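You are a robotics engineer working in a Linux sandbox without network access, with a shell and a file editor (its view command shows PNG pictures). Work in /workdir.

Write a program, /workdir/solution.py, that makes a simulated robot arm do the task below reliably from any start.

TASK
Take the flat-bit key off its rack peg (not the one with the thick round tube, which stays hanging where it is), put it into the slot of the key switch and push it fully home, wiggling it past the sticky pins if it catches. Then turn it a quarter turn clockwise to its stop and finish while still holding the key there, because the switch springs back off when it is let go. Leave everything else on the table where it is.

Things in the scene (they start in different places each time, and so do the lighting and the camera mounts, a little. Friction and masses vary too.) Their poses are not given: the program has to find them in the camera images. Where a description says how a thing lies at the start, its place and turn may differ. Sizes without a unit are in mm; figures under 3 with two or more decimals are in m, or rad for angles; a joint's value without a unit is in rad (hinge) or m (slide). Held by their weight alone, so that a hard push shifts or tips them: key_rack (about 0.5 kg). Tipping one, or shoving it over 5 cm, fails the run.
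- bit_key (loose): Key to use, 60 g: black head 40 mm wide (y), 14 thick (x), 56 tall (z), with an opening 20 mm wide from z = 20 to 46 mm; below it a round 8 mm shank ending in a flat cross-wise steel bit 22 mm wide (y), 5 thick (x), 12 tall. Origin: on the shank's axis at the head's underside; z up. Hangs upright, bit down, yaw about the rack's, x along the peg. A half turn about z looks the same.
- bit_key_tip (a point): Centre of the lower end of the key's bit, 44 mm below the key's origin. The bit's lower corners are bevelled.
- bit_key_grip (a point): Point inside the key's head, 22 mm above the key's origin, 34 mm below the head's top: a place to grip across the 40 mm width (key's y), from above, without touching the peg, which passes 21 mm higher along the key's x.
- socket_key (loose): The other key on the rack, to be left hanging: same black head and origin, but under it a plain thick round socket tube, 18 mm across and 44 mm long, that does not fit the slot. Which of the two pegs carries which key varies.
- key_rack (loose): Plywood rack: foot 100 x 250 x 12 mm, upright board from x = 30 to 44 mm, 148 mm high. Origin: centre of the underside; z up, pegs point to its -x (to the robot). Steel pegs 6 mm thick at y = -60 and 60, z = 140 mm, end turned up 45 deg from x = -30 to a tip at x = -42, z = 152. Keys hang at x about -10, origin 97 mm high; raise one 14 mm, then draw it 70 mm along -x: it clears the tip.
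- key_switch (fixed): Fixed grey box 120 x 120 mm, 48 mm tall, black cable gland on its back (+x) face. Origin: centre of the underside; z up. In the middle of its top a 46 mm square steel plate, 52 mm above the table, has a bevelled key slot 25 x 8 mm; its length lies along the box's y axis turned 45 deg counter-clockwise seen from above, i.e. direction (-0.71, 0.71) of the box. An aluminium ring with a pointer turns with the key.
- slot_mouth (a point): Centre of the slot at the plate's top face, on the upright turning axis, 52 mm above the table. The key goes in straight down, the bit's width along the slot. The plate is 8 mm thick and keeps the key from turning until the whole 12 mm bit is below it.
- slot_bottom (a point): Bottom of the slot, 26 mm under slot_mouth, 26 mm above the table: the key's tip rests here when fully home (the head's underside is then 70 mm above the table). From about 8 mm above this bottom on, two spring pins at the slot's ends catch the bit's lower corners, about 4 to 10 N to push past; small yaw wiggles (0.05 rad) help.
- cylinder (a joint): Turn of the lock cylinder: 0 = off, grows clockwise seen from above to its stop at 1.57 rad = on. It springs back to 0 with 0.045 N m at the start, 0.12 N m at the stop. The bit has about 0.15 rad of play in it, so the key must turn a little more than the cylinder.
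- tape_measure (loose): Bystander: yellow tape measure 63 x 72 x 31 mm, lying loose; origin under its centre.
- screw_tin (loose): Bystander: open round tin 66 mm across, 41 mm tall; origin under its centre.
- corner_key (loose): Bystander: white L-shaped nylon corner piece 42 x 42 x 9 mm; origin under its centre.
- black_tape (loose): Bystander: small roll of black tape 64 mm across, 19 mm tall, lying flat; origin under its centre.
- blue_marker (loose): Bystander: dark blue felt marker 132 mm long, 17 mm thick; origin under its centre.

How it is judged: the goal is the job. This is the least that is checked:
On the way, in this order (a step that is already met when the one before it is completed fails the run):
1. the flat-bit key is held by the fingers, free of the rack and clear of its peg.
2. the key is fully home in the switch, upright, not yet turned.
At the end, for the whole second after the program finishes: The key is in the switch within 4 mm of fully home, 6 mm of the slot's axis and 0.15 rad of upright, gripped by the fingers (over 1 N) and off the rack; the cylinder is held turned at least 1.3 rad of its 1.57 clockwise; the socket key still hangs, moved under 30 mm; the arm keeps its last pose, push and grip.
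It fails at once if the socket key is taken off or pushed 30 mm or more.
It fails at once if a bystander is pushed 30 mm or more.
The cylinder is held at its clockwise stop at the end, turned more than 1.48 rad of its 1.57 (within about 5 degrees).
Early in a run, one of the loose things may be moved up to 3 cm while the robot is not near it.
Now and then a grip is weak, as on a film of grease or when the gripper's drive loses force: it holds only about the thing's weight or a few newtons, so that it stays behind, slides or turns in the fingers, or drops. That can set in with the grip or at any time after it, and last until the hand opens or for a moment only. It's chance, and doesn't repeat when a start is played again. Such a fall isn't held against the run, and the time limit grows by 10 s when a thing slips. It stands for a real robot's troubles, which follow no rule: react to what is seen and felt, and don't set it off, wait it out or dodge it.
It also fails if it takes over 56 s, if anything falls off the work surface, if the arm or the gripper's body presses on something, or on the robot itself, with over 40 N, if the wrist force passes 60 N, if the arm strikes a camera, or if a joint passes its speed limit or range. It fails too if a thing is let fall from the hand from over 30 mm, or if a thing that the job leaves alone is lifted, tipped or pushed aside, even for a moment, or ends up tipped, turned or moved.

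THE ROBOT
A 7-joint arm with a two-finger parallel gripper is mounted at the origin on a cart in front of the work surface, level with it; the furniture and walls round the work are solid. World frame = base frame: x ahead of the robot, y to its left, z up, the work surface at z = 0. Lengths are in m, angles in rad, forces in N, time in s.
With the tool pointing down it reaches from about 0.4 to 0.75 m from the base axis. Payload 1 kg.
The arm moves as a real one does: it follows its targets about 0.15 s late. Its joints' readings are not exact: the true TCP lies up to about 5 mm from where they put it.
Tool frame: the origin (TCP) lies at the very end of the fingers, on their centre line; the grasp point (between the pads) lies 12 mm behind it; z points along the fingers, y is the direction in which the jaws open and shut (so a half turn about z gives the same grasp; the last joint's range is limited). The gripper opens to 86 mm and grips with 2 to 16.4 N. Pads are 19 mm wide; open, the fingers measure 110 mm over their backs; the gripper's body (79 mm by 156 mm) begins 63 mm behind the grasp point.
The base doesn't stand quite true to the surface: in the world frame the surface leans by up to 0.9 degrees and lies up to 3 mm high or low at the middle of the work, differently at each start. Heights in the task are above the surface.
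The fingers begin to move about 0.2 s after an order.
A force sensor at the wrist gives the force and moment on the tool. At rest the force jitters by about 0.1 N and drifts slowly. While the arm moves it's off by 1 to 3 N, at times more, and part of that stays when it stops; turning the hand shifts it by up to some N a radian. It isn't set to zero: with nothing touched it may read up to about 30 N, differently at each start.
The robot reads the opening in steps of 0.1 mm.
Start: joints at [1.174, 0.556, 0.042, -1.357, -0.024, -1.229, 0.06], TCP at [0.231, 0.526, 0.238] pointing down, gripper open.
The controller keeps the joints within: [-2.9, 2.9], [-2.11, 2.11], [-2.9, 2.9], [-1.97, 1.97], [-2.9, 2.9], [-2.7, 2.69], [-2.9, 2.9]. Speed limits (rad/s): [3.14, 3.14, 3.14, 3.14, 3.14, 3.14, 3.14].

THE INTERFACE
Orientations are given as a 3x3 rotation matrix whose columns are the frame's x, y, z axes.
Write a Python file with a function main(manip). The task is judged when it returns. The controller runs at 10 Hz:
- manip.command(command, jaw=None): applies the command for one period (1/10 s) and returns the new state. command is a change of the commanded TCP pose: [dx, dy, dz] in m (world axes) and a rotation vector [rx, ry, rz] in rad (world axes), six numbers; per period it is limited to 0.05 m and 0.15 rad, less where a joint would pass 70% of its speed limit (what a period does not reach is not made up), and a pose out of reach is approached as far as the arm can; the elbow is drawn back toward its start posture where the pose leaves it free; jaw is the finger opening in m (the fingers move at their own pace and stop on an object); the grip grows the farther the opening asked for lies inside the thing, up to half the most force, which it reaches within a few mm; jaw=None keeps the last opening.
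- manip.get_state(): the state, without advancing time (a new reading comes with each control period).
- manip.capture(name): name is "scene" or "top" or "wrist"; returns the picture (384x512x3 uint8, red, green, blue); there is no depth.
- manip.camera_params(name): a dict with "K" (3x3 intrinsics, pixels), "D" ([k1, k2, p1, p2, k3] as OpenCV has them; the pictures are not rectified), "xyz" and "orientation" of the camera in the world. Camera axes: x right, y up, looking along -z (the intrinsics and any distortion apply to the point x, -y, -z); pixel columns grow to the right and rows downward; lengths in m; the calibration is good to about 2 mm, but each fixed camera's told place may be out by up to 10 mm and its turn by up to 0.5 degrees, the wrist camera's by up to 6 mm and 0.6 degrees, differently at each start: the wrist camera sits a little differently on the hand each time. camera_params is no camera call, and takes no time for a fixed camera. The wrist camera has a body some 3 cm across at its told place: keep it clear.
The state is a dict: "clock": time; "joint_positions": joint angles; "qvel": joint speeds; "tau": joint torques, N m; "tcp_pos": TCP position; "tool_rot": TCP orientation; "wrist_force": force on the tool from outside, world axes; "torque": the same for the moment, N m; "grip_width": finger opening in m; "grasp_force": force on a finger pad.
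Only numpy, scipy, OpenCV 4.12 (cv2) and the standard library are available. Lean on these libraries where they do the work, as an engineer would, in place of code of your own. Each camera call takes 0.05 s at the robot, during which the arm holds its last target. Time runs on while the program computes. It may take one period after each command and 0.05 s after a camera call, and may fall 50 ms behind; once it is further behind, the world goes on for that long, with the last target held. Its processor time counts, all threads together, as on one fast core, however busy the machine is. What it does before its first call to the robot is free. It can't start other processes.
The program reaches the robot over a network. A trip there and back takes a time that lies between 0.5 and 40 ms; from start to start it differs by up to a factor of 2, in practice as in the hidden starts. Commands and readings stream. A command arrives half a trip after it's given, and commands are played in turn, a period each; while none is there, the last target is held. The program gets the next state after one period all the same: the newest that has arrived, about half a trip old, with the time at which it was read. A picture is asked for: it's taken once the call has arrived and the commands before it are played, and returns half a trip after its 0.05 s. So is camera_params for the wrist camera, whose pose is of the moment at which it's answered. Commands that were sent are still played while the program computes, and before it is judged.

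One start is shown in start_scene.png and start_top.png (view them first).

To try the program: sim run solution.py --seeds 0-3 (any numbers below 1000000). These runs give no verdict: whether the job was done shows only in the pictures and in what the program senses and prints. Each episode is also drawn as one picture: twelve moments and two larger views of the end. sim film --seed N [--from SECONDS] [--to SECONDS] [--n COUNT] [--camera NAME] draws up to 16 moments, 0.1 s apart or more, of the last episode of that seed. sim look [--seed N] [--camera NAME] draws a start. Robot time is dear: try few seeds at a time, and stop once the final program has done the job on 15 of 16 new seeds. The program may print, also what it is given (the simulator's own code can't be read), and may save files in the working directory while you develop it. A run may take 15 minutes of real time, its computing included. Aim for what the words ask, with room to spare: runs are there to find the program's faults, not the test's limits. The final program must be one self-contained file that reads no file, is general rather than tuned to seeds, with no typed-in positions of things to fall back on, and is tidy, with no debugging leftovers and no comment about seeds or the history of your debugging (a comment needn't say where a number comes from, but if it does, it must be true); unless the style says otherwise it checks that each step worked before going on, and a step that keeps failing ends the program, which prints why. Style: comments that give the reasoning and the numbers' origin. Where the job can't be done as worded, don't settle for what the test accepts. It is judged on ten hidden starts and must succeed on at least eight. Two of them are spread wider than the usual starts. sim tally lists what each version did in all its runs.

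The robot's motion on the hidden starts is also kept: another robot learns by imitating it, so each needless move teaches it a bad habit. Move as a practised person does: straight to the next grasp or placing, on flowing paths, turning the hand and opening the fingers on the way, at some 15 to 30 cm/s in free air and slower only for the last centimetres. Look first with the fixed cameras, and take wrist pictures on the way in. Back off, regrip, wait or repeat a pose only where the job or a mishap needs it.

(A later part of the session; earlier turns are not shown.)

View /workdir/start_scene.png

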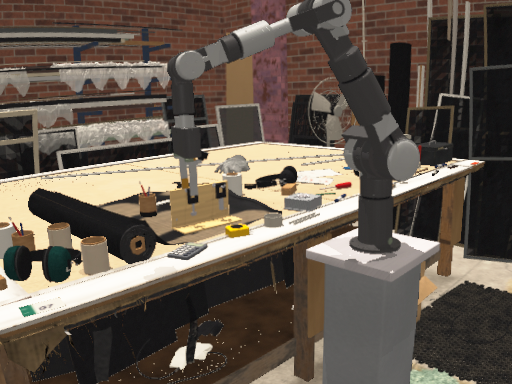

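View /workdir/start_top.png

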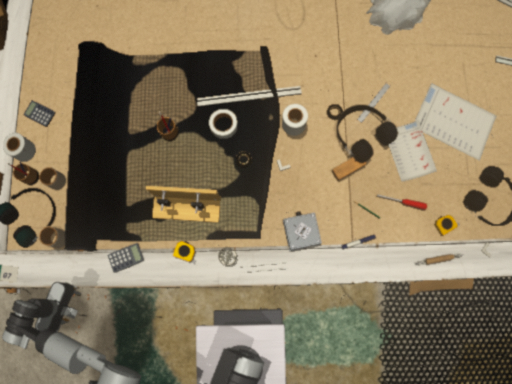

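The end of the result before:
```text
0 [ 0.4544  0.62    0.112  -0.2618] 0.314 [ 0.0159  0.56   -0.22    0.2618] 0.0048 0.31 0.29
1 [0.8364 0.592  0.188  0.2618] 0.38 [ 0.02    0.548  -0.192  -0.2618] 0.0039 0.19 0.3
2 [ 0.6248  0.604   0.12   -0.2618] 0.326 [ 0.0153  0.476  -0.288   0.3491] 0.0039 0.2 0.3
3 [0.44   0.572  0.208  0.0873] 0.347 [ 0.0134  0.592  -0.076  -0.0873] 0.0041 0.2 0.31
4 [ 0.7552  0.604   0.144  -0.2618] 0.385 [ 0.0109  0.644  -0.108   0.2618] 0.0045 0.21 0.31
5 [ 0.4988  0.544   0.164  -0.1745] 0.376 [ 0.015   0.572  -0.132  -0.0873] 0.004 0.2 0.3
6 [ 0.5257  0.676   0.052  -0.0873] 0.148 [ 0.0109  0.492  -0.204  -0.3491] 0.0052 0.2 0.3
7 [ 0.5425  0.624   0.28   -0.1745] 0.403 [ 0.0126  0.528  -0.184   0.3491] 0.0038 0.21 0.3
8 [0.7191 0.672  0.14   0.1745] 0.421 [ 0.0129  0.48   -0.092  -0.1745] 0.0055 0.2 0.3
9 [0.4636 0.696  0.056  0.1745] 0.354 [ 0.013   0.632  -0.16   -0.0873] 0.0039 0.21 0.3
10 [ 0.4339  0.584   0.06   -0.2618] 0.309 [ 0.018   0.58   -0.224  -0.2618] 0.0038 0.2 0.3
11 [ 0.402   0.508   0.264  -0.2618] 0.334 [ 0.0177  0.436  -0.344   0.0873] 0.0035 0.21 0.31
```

```bash
cd /workdir; mkdir -p dev/p1; cat dev/base.py > dev/probe1.py; sed -n '2,/^if __name__/p' dev/top.py | head -n -1 >> dev/probe1.py; cat >> dev/probe1.py <<'E'
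import pickle,os
np.set_printoptions(precision=4,suppress=True)
def down(y): return rz(y)@FLIP
def main(m):
    v=View(m.capture('top'),m.camera_params('top')); sc=(m.capture('scene'),m.camera_params('scene'))
    r,_=find_rack(v); sw,_=find_switch(v)
    s=m.command([0]*6)
    P=np.array(s['tcp_pos']); R=np.array(s['tool_rot']); log=[]; pics=[]
    def snap():
        s0=m.get_state()
        a=m.camera_params('wrist'); im=m.capture('wrist'); b=m.camera_params('wrist')
        pics.append((im,a,b,s0,m.get_state()))
    def go(p,Rn,T,every=0,jaw=None):
        nonlocal P,R
        n=int(T*10); p0=P.copy(); rv=Rot.from_matrix(Rn@R.T).as_rotvec(); u0=0
        for k in range(1,n+1):
            t=k/n; u=t*t*(3-2*t)
            s=m.command(np.r_[(p-p0)*(u-u0),rv*(u-u0)],jaw); u0=u
            log.append((p0+(p-p0)*u,s))
            if every and k%every==0: snap()
        P=p.copy();R=Rn
    key=np.array([r[1],r[2],0])+rz(r[3])@[-.01,-.06,0]
    go(key+rz(r[3])@[-.05,0,.23],down(r[3]),2.5,5)
    go(key+[0,0,.18],down(r[3]),.8,4,.07); go(P,R,.6); snap()
    go(key+rz(r[3])@[-.05,0,.23],down(r[3]),.8)
    c=np.array([sw[1],sw[2],0])
    go(c+[0,0,.2],down(sw[3]+np.pi/4),2,5,.04)
    go(c+[0,0,.125],down(sw[3]+np.pi/4),1,5); go(P,R,.6); snap()
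    go(P,down(sw[3]+np.pi/4-1.8),2);go(P,R,.6); snap()
    pickle.dump(dict(r=r,sw=sw,log=log,pics=pics,scene=sc),open('dev/p1/%02d.pkl'%len(os.listdir('dev/p1')),'wb'))
E
sim run dev/probe1.py --seeds 0; sim run dev/probe1.py --seeds 11; python3 -c "
import cv2,numpy as np,pickle
np.set_printoptions(precision=4,suppress=True,linewidth=200)
for k in (0,1):
  d=pickle.load(open('dev/p1/%02d.pkl'%k,'rb'))
  w=[p[0][...,::-1] for p in d['pics']]; print(len(w))
  cv2.imwrite('dev/m%d.png'%k,np.vstack([np.hstack(w[i:i+4]) for i in range(0,16,4)]))
for c,s in d['log']: print(round(s['clock'],3),c,(s['tcp_pos']-c)*1000,s['wrist_force'].round(1),s['torque'].round(2),round(s['grip_width'],4),s['joint_positions'].round(2))
for p in d['pics']: print(p[3]['clock'],p[4]['clock'],p[1]['xyz'],p[2]['xyz'])
"
```

View /workdir/dev/m0.png

View /workdir/dev/m1.png

```text
seed 0: ran (14.52 s, 0.54 s of it while the program computed)
  peaks (forces smoothed over 0.04 s; joint_speed as a share of its limit): {'wrist_N': 2.85, 'joint_speed': 0.4}
seed 0 drawn, picture: /workdir/pics/film_14_0.png
1 run
seed 11: ran (14.45 s, 0.51 s of it while the program computed)
  peaks (forces smoothed over 0.04 s; joint_speed as a share of its limit): {'wrist_N': 3.61, 'joint_speed': 0.57}
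seed 11 drawn, picture: /workdir/pics/film_15_11.png
1 run
16
16
0.825 [0.2297 0.5222 0.2355] [-1.007   1.4243  0.036 ] [-11.4   6.7  -8.6] [-0.13 -0.03  0.13] 0.0855 [ 1.17  0.56  0.04 -1.37 -0.02 -1.23  0.06]
0.925 [0.2325 0.5181 0.2354] [-3.7464  5.4198  0.3226] [-11.3   6.8  -8.8] [-0.12 -0.02  0.14] 0.0855 [ 1.17  0.56  0.04 -1.37 -0.02 -1.23  0.06]
1.025 [0.237  0.5116 0.2353] [-6.6855 12.173   2.4474] [-11.9   7.5  -8.3] [-0.08  0.    0.13] 0.0855 [ 1.17  0.55  0.04 -1.37 -0.02 -1.23  0.07]
1.125 [0.2429 0.5029 0.2351] [-7.3505 15.4842  3.4825] [-12.2   7.8  -9.7] [-0.12 -0.02  0.14] 0.0855 [ 1.17  0.55  0.03 -1.37 -0.02 -1.22  0.08]
1.225 [0.2502 0.4922 0.2349] [-8.4081 17.8586  3.3205] [-11.9   7.7  -8.9] [-0.11 -0.01  0.15] 0.0855 [ 1.16  0.54  0.02 -1.39 -0.01 -1.21  0.1 ]
1.425 [0.2586 0.4797 0.2347] [-5.2232 15.5984  3.8367] [-11.    6.6  -8.6] [-0.1  -0.04  0.14] 0.0855 [ 1.15  0.53 -0.01 -1.41  0.   -1.2   0.13]
1.525 [0.2681 0.4658 0.2344] [-12.6667  23.1602   3.0208] [-12.1   8.4  -8.6] [-0.07  0.07  0.15] 0.0855 [ 1.14  0.52 -0.02 -1.43  0.01 -1.19  0.15]
1.625 [0.2785 0.4506 0.2342] [-12.0778  24.4991   3.4655] [-11.6   7.1  -8.3] [-0.12 -0.01  0.15] 0.0855 [ 1.13  0.51 -0.04 -1.44  0.02 -1.19  0.17]
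1.725 [0.2896 0.4343 0.2339] [-13.0468  26.1793   3.737 ] [-11.7   6.9  -8.2] [-0.12  0.01  0.15] 0.0855 [ 1.12  0.5  -0.06 -1.47  0.03 -1.18  0.2 ]
1.825 [0.3012 0.4173 0.2336] [-14.2803  27.8495   3.8125] [-12.2   6.7  -7.5] [-0.1   0.01  0.16] 0.0855 [ 1.1   0.49 -0.08 -1.49  0.04 -1.17  0.24]
2.025 [0.3132 0.3996 0.2332] [-8.7107 20.771   4.133 ] [-11.2   7.1  -8.5] [-0.13 -0.02  0.14] 0.0855 [ 1.07  0.48 -0.12 -1.51  0.06 -1.15  0.28]
2.125 [0.3255 0.3816 0.2329] [-17.2597  30.7344   3.2621] [-12.2   8.3  -9. ] [-0.02  0.12  0.16] 0.0855 [ 1.06  0.47 -0.13 -1.52  0.07 -1.15  0.31]
2.225 [0.3378 0.3635 0.2326] [-15.1684  29.411    3.6906] [-12.6   6.8  -9.6] [-0.14 -0.01  0.15] 0.0855 [ 1.04  0.47 -0.15 -1.54  0.07 -1.14  0.34]
2.325 [0.3501 0.3455 0.2323] [-15.887   30.2524   3.779 ] [-10.9   6.6  -9.3] [-0.09  0.05  0.15] 0.0855 [ 1.01  0.46 -0.18 -1.55  0.08 -1.13  0.37]
2.425 [0.3621 0.3279 0.2319] [-15.5529  29.8494   3.8078] [-11.4   6.3  -7. ] [-0.11  0.04  0.14] 0.0855 [ 0.99  0.46 -0.2  -1.56  0.09 -1.13  0.41]
2.617 [0.3737 0.3108 0.2316] [-9.3761 20.3971  3.8048] [-11.8   6.8  -8.1] [-0.12  0.02  0.13] 0.0855 [ 0.95  0.46 -0.23 -1.57  0.1  -1.12  0.45]
2.717 [0.3848 0.2946 0.2313] [-15.2551  29.4029   3.4368] [-13.3   8.5  -9.1] [0.02 0.1  0.13] 0.0855 [ 0.93  0.46 -0.23 -1.58  0.11 -1.12  0.48]
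2.817 [0.3952 0.2793 0.231 ] [-12.7819  25.7742   4.4863] [-9.1  5.7 -7.5] [-0.12  0.01  0.12] 0.0855 [ 0.9   0.46 -0.25 -1.58  0.12 -1.12  0.51]
2.917 [0.4047 0.2654 0.2308] [-12.0137  24.6755   5.2614] [-12.5   7.6  -8.1] [-0.07  0.06  0.12] 0.0855 [ 0.87  0.46 -0.27 -1.58  0.12 -1.12  0.53]
3.017 [0.4131 0.253  0.2306] [-10.6511  22.3447   6.2399] [-11.3   7.8  -8.2] [-0.08  0.05  0.11] 0.0855 [ 0.84  0.46 -0.28 -1.58  0.13 -1.11  0.56]
3.208 [0.4204 0.2423 0.2304] [-6.579  12.9476  3.3136] [-11.9   7.   -8.6] [-0.09  0.04  0.11] 0.0855 [ 0.8   0.46 -0.29 -1.58  0.14 -1.11  0.6 ]
3.308 [0.4263 0.2336 0.2302] [-9.3076 16.9359  2.0883] [-12.4   8.5  -9.3] [-0.01  0.09  0.11] 0.0855 [ 0.79  0.47 -0.29 -1.58  0.14 -1.11  0.61]
3.408 [0.4308 0.2271 0.2301] [-5.8087 12.8584  2.6026] [-11.7   7.7  -8.6] [-0.08  0.04  0.1 ] 0.0855 [ 0.77  0.47 -0.29 -1.57  0.14 -1.11  0.63]
3.508 [0.4336 0.223  0.23  ] [-3.0581 10.2227  2.7262] [-12.3   6.6  -7. ] [-0.04  0.05  0.09] 0.0855 [ 0.75  0.47 -0.3  -1.57  0.14 -1.11  0.65]
3.608 [0.4345 0.2216 0.23  ] [0.1578 5.4974 2.9738] [-11.6   6.9  -8.1] [-0.06  0.05  0.09] 0.0855 [ 0.74  0.47 -0.3  -1.57  0.14 -1.11  0.66]
3.8 [0.4366 0.221  0.2279] [0.438  2.6812 4.6097] [-11.9   7.7  -9.2] [-0.06  0.07  0.09] 0.0855 [ 0.72  0.47 -0.29 -1.57  0.14 -1.11  0.67]
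3.9 [0.4421 0.2196 0.2222] [-4.3823  4.565   9.6665] [-12.    8.   -8.9] [-0.04  0.07  0.09] 0.0855 [ 0.72  0.47 -0.28 -1.57  0.13 -1.11  0.67]
4.0 [0.4498 0.2175 0.2142] [-7.8888  5.5692 14.0233] [-11.4   7.9  -7.9] [-0.05  0.07  0.09] 0.0769 [ 0.7   0.48 -0.27 -1.57  0.13 -1.11  0.67]
4.1 [0.4587 0.2151 0.205 ] [-10.1714   6.4465  16.0927] [-11.9   6.9  -8.9] [-0.04  0.07  0.1 ] 0.0708 [ 0.68  0.5  -0.26 -1.56  0.13 -1.09  0.66]
4.292 [0.4675 0.2127 0.1958] [-7.9316  4.2325 11.8965] [-12.7   7.4  -9.6] [-0.08  0.11  0.08] 0.07 [ 0.65  0.52 -0.24 -1.56  0.13 -1.08  0.65]
4.392 [0.4753 0.2107 0.1878] [-8.4367  7.0017 15.4266] [-11.    9.   -8.2] [0.   0.06 0.1 ] 0.07 [ 0.64  0.53 -0.23 -1.55  0.13 -1.06  0.64]
4.492 [0.4807 0.2092 0.1821] [-7.002   5.1068 12.4699] [-11.6   7.3  -8.7] [-0.06  0.05  0.09] 0.07 [ 0.62  0.55 -0.22 -1.55  0.12 -1.05  0.63]
4.592 [0.4828 0.2086 0.18  ] [-2.918   3.8914  7.7312] [-11.8   7.7  -8.6] [-0.04  0.03  0.08] 0.07 [ 0.6   0.57 -0.21 -1.54  0.12 -1.04  0.63]
4.792 [0.4828 0.2086 0.18  ] [1.9784 2.7034 3.1945] [-11.8   7.9  -8.4] [-0.05  0.06  0.08] 0.07 [ 0.59  0.57 -0.2  -1.54  0.12 -1.03  0.62]
4.892 [0.4828 0.2086 0.18  ] [2.5654 3.2358 2.9513] [-11.8   7.7  -8.4] [-0.04  0.05  0.08] 0.07 [ 0.59  0.57 -0.19 -1.54  0.11 -1.03  0.62]
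4.992 [0.4828 0.2086 0.18  ] [3.0432 3.5285 2.4919] [-11.9   7.4  -8.6] [-0.04  0.06  0.09] 0.07 [ 0.58  0.57 -0.19 -1.54  0.11 -1.03  0.63]
5.092 [0.4828 0.2086 0.18  ] [3.6013 3.7474 2.0549] [-12.6   7.7  -8.5] [-0.04  0.06  0.09] 0.07 [ 0.58  0.57 -0.18 -1.54  0.11 -1.03  0.63]
5.192 [0.4828 0.2086 0.18  ] [4.2582 3.9583 1.7149] [-11.5   7.8  -8.4] [-0.04  0.03  0.09] 0.07 [ 0.58  0.57 -0.18 -1.54  0.1  -1.03  0.63]
5.292 [0.4828 0.2086 0.18  ] [3.3783 3.4845 1.935 ] [-11.8   7.7  -8.6] [-0.05  0.06  0.08] 0.07 [ 0.57  0.57 -0.17 -1.54  0.1  -1.03  0.64]
5.492 [0.4807 0.2092 0.1821] [4.8862 2.4665 0.704 ] [-11.7   7.6  -8.7] [-0.05  0.04  0.09] 0.07 [ 0.57  0.57 -0.16 -1.55  0.09 -1.03  0.64]
5.592 [0.4753 0.2107 0.1878] [ 9.151   1.2256 -3.7793] [-12.1   7.4  -8.9] [-0.05  0.05  0.08] 0.07 [ 0.57  0.56 -0.16 -1.55  0.09 -1.03  0.65]
5.692 [0.4675 0.2127 0.1958] [13.764  -1.5608 -7.5738] [-11.7   6.6  -9.9] [-0.06  0.04  0.08] 0.07 [ 0.57  0.55 -0.16 -1.56  0.09 -1.04  0.65]
5.792 [0.4587 0.2151 0.205 ] [16.1828 -2.998  -9.5989] [-12.1   6.7  -9.1] [-0.06  0.03  0.09] 0.07 [ 0.58  0.53 -0.16 -1.57  0.08 -1.05  0.67]
5.892 [0.4498 0.2175 0.2142] [ 16.3032  -1.5616 -10.0488] [-11.5   7.5  -8.3] [-0.04  0.06  0.08] 0.07 [ 0.59  0.51 -0.16 -1.57  0.08 -1.06  0.68]
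5.992 [0.4421 0.2196 0.2222] [15.127  -0.8316 -8.8179] [-11.9   7.5  -9. ] [-0.05  0.06  0.09] 0.07 [ 0.61  0.49 -0.16 -1.58  0.08 -1.07  0.69]
6.092 [0.4366 0.221  0.2279] [12.2312  0.4426 -6.0213] [-12.4   7.4  -7.7] [-0.05  0.07  0.08] 0.07 [ 0.62  0.46 -0.16 -1.59  0.07 -1.09  0.71]
6.192 [0.4345 0.2216 0.23  ] [ 7.8217  1.8737 -1.5912] [-12.2   7.9  -7.9] [-0.04  0.08  0.09] 0.07 [ 0.63  0.45 -0.16 -1.6   0.07 -1.1   0.72]
6.292 [0.4345 0.2175 0.2298] [4.1875 6.9323 2.1948] [-12.3   7.7  -8.4] [-0.03  0.07  0.09] 0.07 [ 0.63  0.44 -0.15 -1.6   0.06 -1.1   0.73]
6.392 [0.4346 0.2057 0.2292] [ 2.1197 17.2478  3.3953] [-12.    8.   -8.6] [-0.02  0.05  0.09] 0.07 [ 0.63  0.43 -0.15 -1.61  0.06 -1.1   0.72]
6.492 [0.4346 0.1872 0.2282] [ 0.175  28.587   3.6355] [-13.6   8.9  -9.6] [0.02 0.07 0.1 ] 0.0614 [ 0.62  0.42 -0.15 -1.62  0.06 -1.1   0.69]
6.592 [0.4347 0.1628 0.2269] [ 0.7264 37.1806  4.3739] [-11.9   9.3  -8.2] [-0.02  0.05  0.09] 0.0451 [ 0.59  0.41 -0.15 -1.64  0.06 -1.09  0.63]
6.692 [0.4347 0.1332 0.2253] [ 0.8727 45.8701  4.9627] [-11.7   8.6  -9.2] [-0.01  0.06  0.1 ] 0.0406 [ 0.55  0.4  -0.15 -1.67  0.06 -1.08  0.55]
6.883 [0.4348 0.0994 0.2235] [ 1.0939 40.6422  5.1432] [-11.4   8.2  -7.6] [-0.    0.05  0.11] 0.04 [ 0.48  0.37 -0.15 -1.71  0.05 -1.06  0.4 ]
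6.983 [0.4349 0.0622 0.2215] [ 1.5238 57.4761  5.8799] [-10.2   7.7  -8.3] [-0.01  0.05  0.12] 0.04 [ 0.43  0.36 -0.14 -1.73  0.05 -1.05  0.3 ]
7.083 [0.435  0.0225 0.2194] [ 1.9432 64.1641  6.1917] [-12.1   8.4  -8.3] [-0.02  0.06  0.12] 0.04 [ 0.36  0.35 -0.14 -1.75  0.05 -1.04  0.17]
7.183 [ 0.4351 -0.0189  0.2172] [ 2.7665 68.0713  6.6379] [-14.    7.2  -8.2] [-0.08  0.05  0.13] 0.04 [ 0.28  0.34 -0.14 -1.77  0.05 -1.03  0.01]
7.283 [ 0.4353 -0.0612  0.215 ] [ 3.2639 70.2799  6.8271] [-11.3   8.2  -7.8] [-0.06  0.04  0.15] 0.04 [ 0.19  0.34 -0.14 -1.78  0.05 -1.02 -0.17]
7.475 [ 0.4354 -0.1035  0.2128] [ 1.0158 51.3362  8.5551] [-13.1   8.5  -9. ] [-0.02  0.09  0.15] 0.04 [ 0.05  0.34 -0.14 -1.78  0.06 -1.02 -0.42]
7.575 [ 0.4355 -0.1449  0.2106] [-0.0666 65.6487  8.4591] [-13.5   9.   -9.2] [-0.06  0.07  0.14] 0.04 [-0.02  0.35 -0.14 -1.77  0.06 -1.02 -0.55]
7.675 [ 0.4356 -0.1846  0.2085] [ 0.4902 65.4113  8.6238] [-12.6   9.1  -7. ] [-0.09  0.04  0.14] 0.04 [-0.11  0.37 -0.13 -1.75  0.06 -1.02 -0.71]
7.775 [ 0.4357 -0.2218  0.2065] [ 1.1061 63.9719  8.2934] [-11.3   5.7  -6.7] [-0.12  0.02  0.15] 0.04 [-0.21  0.39 -0.12 -1.72  0.06 -1.02 -0.86]
7.875 [ 0.4358 -0.2556  0.2047] [ 1.0202 59.804   7.9032] [-12.6   5.9  -7.4] [-0.12  0.02  0.15] 0.04 [-0.3   0.42 -0.1  -1.69  0.06 -1.03 -1.01]
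8.067 [ 0.4358 -0.2852  0.2031] [-2.0533 37.4379  5.9438] [-13.9   6.2  -8.7] [-0.13  0.14  0.14] 0.04 [-0.42  0.46 -0.08 -1.63  0.05 -1.06 -1.19]
8.167 [ 0.4359 -0.3096  0.2018] [ 2.7518 45.8016  6.9507] [-9.5  8.2 -8.6] [-0.04 -0.08  0.15] 0.04 [-0.46  0.47 -0.06 -1.6   0.04 -1.06 -1.27]
8.267 [ 0.436  -0.3282  0.2008] [ 0.1967 37.0344  6.4452] [-11.8   5.5  -8.7] [-0.17  0.03  0.14] 0.04 [-0.52  0.5  -0.05 -1.56  0.03 -1.08 -1.35]
8.367 [ 0.436  -0.3399  0.2002] [ 0.6222 28.4842  5.5158] [-11.8   5.9  -8. ] [-0.15 -0.    0.15] 0.04 [-0.56  0.52 -0.03 -1.53  0.02 -1.09 -1.41]
8.467 [ 0.436 -0.344  0.2  ] [ 0.1395 17.0617  4.6591] [-11.1   6.9  -8.7] [-0.17  0.    0.14] 0.04 [-0.59  0.54 -0.02 -1.5   0.02 -1.1  -1.46]
8.658 [ 0.436  -0.344   0.1979] [1.4733 5.9744 5.9095] [-11.4   7.3  -8.2] [-0.12 -0.    0.14] 0.04 [-0.61  0.55 -0.01 -1.48  0.01 -1.11 -1.5 ]
8.758 [ 0.436  -0.344   0.1922] [ 1.8528  5.3371 10.206 ] [-11.9   7.2  -8.4] [-0.12 -0.01  0.15] 0.04 [-0.62  0.55 -0.01 -1.48  0.01 -1.11 -1.5 ]
8.858 [ 0.436  -0.344   0.1838] [ 3.8127  3.2431 15.4949] [-10.9   6.6  -7.6] [-0.12 -0.01  0.15] 0.04 [-0.62  0.56 -0.01 -1.48  0.01 -1.1  -1.5 ]
8.958 [ 0.436  -0.344   0.1736] [ 4.929   2.0046 19.39  ] [-12.4   6.5  -8.1] [-0.12  0.    0.15] 0.04 [-0.62  0.57 -0.01 -1.48  0.01 -1.08 -1.5 ]
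9.058 [ 0.436  -0.344   0.1625] [ 3.7906  2.6244 19.7483] [-11.9   6.7  -8.2] [-0.12  0.01  0.14] 0.04 [-0.62  0.58 -0.01 -1.5   0.01 -1.06 -1.5 ]
9.258 [ 0.436  -0.344   0.1514] [ 2.428   3.2878 14.2682] [-12.    7.4  -8.6] [-0.11  0.03  0.14] 0.04 [-0.62  0.6  -0.01 -1.52  0.01 -1.03 -1.5 ]
9.358 [ 0.436  -0.344   0.1412] [ 4.0159  2.1896 18.8256] [-11.5   7.2  -8.6] [-0.13 -0.01  0.15] 0.04 [-0.62  0.6  -0.01 -1.53  0.01 -1.01 -1.5 ]
9.458 [ 0.436  -0.344   0.1328] [ 2.8155  2.9444 16.3416] [-11.3   7.5  -8.7] [-0.12  0.01  0.15] 0.04 [-0.62  0.62 -0.01 -1.54  0.01 -0.99 -1.5 ]
9.558 [ 0.436  -0.344   0.1271] [ 2.792   3.2444 12.7775] [-11.6   6.6  -9.1] [-0.12  0.    0.13] 0.04 [-0.62  0.63 -0.01 -1.55  0.01 -0.96 -1.5 ]
9.658 [ 0.436 -0.344  0.125] [2.8426 3.5603 7.9333] [-10.8   6.9  -8.9] [-0.11  0.    0.16] 0.04 [-0.62  0.64 -0.   -1.56  0.01 -0.95 -1.51]
9.858 [ 0.436 -0.344  0.125] [3.1206 3.4974 3.2763] [-11.9   7.5  -8.2] [-0.12  0.01  0.14] 0.04 [-0.62  0.64 -0.01 -1.56  0.02 -0.94 -1.51]
9.958 [ 0.436 -0.344  0.125] [3.1839 3.2431 3.2637] [-11.9   7.2  -8. ] [-0.12  0.    0.15] 0.04 [-0.62  0.64 -0.01 -1.56  0.02 -0.94 -1.51]
10.058 [ 0.436 -0.344  0.125] [3.1879 3.4534 3.1187] [-11.9   7.4  -8.2] [-0.12 -0.    0.15] 0.04 [-0.62  0.64 -0.01 -1.56  0.02 -0.94 -1.51]
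10.158 [ 0.436 -0.344  0.125] [3.045  3.3464 3.1087] [-11.8   7.4  -8. ] [-0.1  -0.01  0.15] 0.04 [-0.62  0.64 -0.01 -1.56  0.02 -0.94 -1.51]
10.258 [ 0.436 -0.344  0.125] [2.6717 3.107  3.1167] [-11.5   7.3  -8. ] [-0.13  0.01  0.15] 0.04 [-0.62  0.64 -0.01 -1.56  0.02 -0.94 -1.51]
10.358 [ 0.436 -0.344  0.125] [2.6394 3.1942 3.0539] [-11.4   7.3  -8.1] [-0.12  0.    0.15] 0.04 [-0.62  0.64 -0.01 -1.56  0.02 -0.94 -1.51]
10.55 [ 0.436 -0.344  0.125] [2.3097 2.8596 3.0426] [-11.4   7.4  -8.5] [-0.13  0.01  0.14] 0.04 [-0.62  0.64 -0.01 -1.56  0.02 -0.94 -1.51]
10.65 [ 0.436 -0.344  0.125] [2.1931 2.7742 3.0887] [-11.7   7.5  -8.2] [-0.11 -0.01  0.14] 0.04 [-0.62  0.64 -0.01 -1.56  0.02 -0.94 -1.5 ]
10.75 [ 0.436 -0.344  0.125] [-0.0952  1.3834  2.4503] [-11.8   6.8  -8.5] [-0.14  0.02  0.15] 0.04 [-0.62  0.64 -0.01 -1.56  0.02 -0.94 -1.47]
10.85 [ 0.436 -0.344  0.125] [-1.7318  1.5521  1.5928] [-11.9   6.6  -8.8] [-0.13  0.01  0.15] 0.04 [-0.61  0.65 -0.03 -1.56  0.03 -0.94 -1.43]
10.95 [ 0.436 -0.344  0.125] [-2.3844  2.7714  0.693 ] [-11.1   7.   -8.7] [-0.1   0.01  0.15] 0.04 [-0.6   0.65 -0.04 -1.56  0.04 -0.94 -1.37]
11.05 [ 0.436 -0.344  0.125] [-2.2738  2.2565  0.8689] [-11.8   6.9  -7.9] [-0.12  0.02  0.15] 0.04 [-0.59  0.65 -0.06 -1.55  0.05 -0.94 -1.3 ]
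11.15 [ 0.436 -0.344  0.125] [-1.9103  2.1876  0.8055] [-11.9   8.1  -9. ] [-0.1   0.02  0.15] 0.04 [-0.58  0.66 -0.08 -1.55  0.07 -0.94 -1.21]
11.25 [ 0.436 -0.344  0.125] [-1.7166  2.1166  0.783 ] [-11.9   6.4  -9. ] [-0.1   0.04  0.15] 0.04 [-0.56  0.67 -0.11 -1.54  0.09 -0.94 -1.12]
11.35 [ 0.436 -0.344  0.125] [-1.7506  2.1464  0.7163] [-11.8   7.5  -8.1] [-0.09  0.04  0.14] 0.04 [-0.54  0.67 -0.13 -1.53  0.11 -0.94 -1.01]
11.45 [ 0.436 -0.344  0.125] [-1.716   2.2237  0.665 ] [-12.4   7.4  -8.8] [-0.08  0.05  0.13] 0.04 [-0.53  0.68 -0.16 -1.53  0.13 -0.94 -0.9 ]
11.55 [ 0.436 -0.344  0.125] [-1.6477  2.2523  0.6445] [-12.3   7.7  -9.2] [-0.07  0.05  0.12] 0.04 [-0.51  0.69 -0.19 -1.52  0.15 -0.94 -0.78]
11.65 [ 0.436 -0.344  0.125] [-1.6187  2.3092  0.5951] [-11.8   7.   -8.5] [-0.07  0.05  0.11] 0.04 [-0.49  0.7  -0.21 -1.51  0.17 -0.95 -0.66]
11.75 [ 0.436 -0.344  0.125] [-1.5592  2.351   0.56  ] [-10.3   7.5  -8.1] [-0.06  0.06  0.09] 0.04 [-0.48  0.7  -0.24 -1.51  0.19 -0.95 -0.54]
11.85 [ 0.436 -0.344  0.125] [-1.5186  2.3985  0.5135] [-12.6   7.5  -8.2] [-0.04  0.06  0.07] 0.04 [-0.47  0.71 -0.26 -1.5   0.21 -0.95 -0.43]
11.95 [ 0.436 -0.344  0.125] [-1.4874  2.4133  0.4804] [-12.1   8.2  -8.2] [-0.03  0.06  0.05] 0.04 [-0.45  0.72 -0.28 -1.49  0.23 -0.96 -0.32]
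12.05 [ 0.436 -0.344  0.125] [-1.4254  2.4362  0.4467] [-12.4   8.2  -8.4] [-0.03  0.05  0.04] 0.04 [-0.44  0.73 -0.3  -1.49  0.24 -0.96 -0.22]
12.15 [ 0.436 -0.344  0.125] [-1.3979  2.4416  0.4236] [-11.8   8.2  -7.5] [-0.02  0.06  0.03] 0.04 [-0.44  0.73 -0.31 -1.48  0.25 -0.96 -0.13]
12.25 [ 0.436 -0.344  0.125] [-1.3676  2.4557  0.3926] [-11.6   7.9  -8.6] [-0.    0.04  0.01] 0.04 [-0.43  0.73 -0.32 -1.48  0.26 -0.96 -0.05]
12.35 [ 0.436 -0.344  0.125] [-1.3375  2.4708  0.3763] [-11.7   7.6  -8. ] [0.   0.04 0.  ] 0.04 [-0.43  0.74 -0.33 -1.48  0.26 -0.97  0.02]
12.45 [ 0.436 -0.344  0.125] [-1.3092  2.5032  0.3816] [-12.    8.2  -8.2] [ 0.02  0.03 -0.  ] 0.04 [-0.43  0.74 -0.33 -1.48  0.26 -0.97  0.07]
12.55 [ 0.436 -0.344  0.125] [-1.4463  2.3478  0.3952] [-12.    7.8  -8.2] [ 0.01  0.02 -0.01] 0.04 [-0.43  0.74 -0.33 -1.48  0.26 -0.97  0.1 ]
12.65 [ 0.436 -0.344  0.125] [-0.9089  2.4339 -0.2442] [-12.1   8.   -8.6] [-0.01  0.04 -0.01] 0.04 [-0.43  0.74 -0.32 -1.48  0.25 -0.97  0.11]
12.75 [ 0.436 -0.344  0.125] [ 0.7027  3.9825 -0.8435] [-11.8   8.2  -9.1] [0.03 0.05 0.  ] 0.04 [-0.43  0.73 -0.31 -1.48  0.24 -0.97  0.12]
12.85 [ 0.436 -0.344  0.125] [2.7206 2.6333 1.6867] [-11.9   8.3  -8.6] [-0.    0.05 -0.  ] 0.04 [-0.44  0.73 -0.3  -1.48  0.23 -0.96  0.13]
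12.95 [ 0.436 -0.344  0.125] [3.471  1.9952 3.0348] [-11.8   8.   -8.6] [ 0.    0.04 -0.01] 0.04 [-0.44  0.72 -0.29 -1.48  0.22 -0.96  0.14]
13.05 [ 0.436 -0.344  0.125] [2.989  2.5173 3.0247] [-11.4   8.   -8.7] [0.01 0.05 0.01] 0.04 [-0.45  0.72 -0.28 -1.49  0.22 -0.96  0.14]
1.225 1.325 [0.2816 0.5686 0.3839] [0.2895 0.5591 0.3839]
1.825 1.925 [0.3438 0.4875 0.3832] [0.3558 0.4703 0.3832]
2.425 2.5167 [0.4167 0.374  0.3817] [0.4267 0.3566 0.3816]
3.0167 3.1083 [0.4735 0.2648 0.3831] [0.4792 0.2516 0.3814]
3.6083 3.7 [0.5016 0.2038 0.3794] [0.5029 0.2    0.3794]
4.1 4.1917 [0.5161 0.1978 0.3659] [0.5228 0.1957 0.3586]
4.5917 4.6917 [0.5471 0.1892 0.3331] [0.5499 0.1883 0.3302]
5.2917 5.3917 [0.5525 0.189  0.3283] [0.5522 0.1887 0.3288]
6.6917 6.7833 [0.5046 0.1593 0.3762] [0.5053 0.1413 0.3754]
7.2833 7.375 [0.5085 0.0116 0.3677] [ 0.5076 -0.0172  0.368 ]
7.875 7.9667 [ 0.4975 -0.1665  0.3585] [ 0.4958 -0.1901  0.3569]
8.4667 8.5583 [ 0.4864 -0.2797  0.3507] [ 0.4858 -0.2854  0.3503]
9.0583 9.1583 [ 0.4884 -0.2908  0.3267] [ 0.4881 -0.2906  0.3176]
9.6583 9.7583 [ 0.4878 -0.2903  0.2784] [ 0.4878 -0.2903  0.2755]
10.3583 10.45 [ 0.4876 -0.2905  0.2743] [ 0.4876 -0.2905  0.2743]
13.05 13.1417 [ 0.4767 -0.4005  0.2743] [ 0.4764 -0.4005  0.2744]
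```

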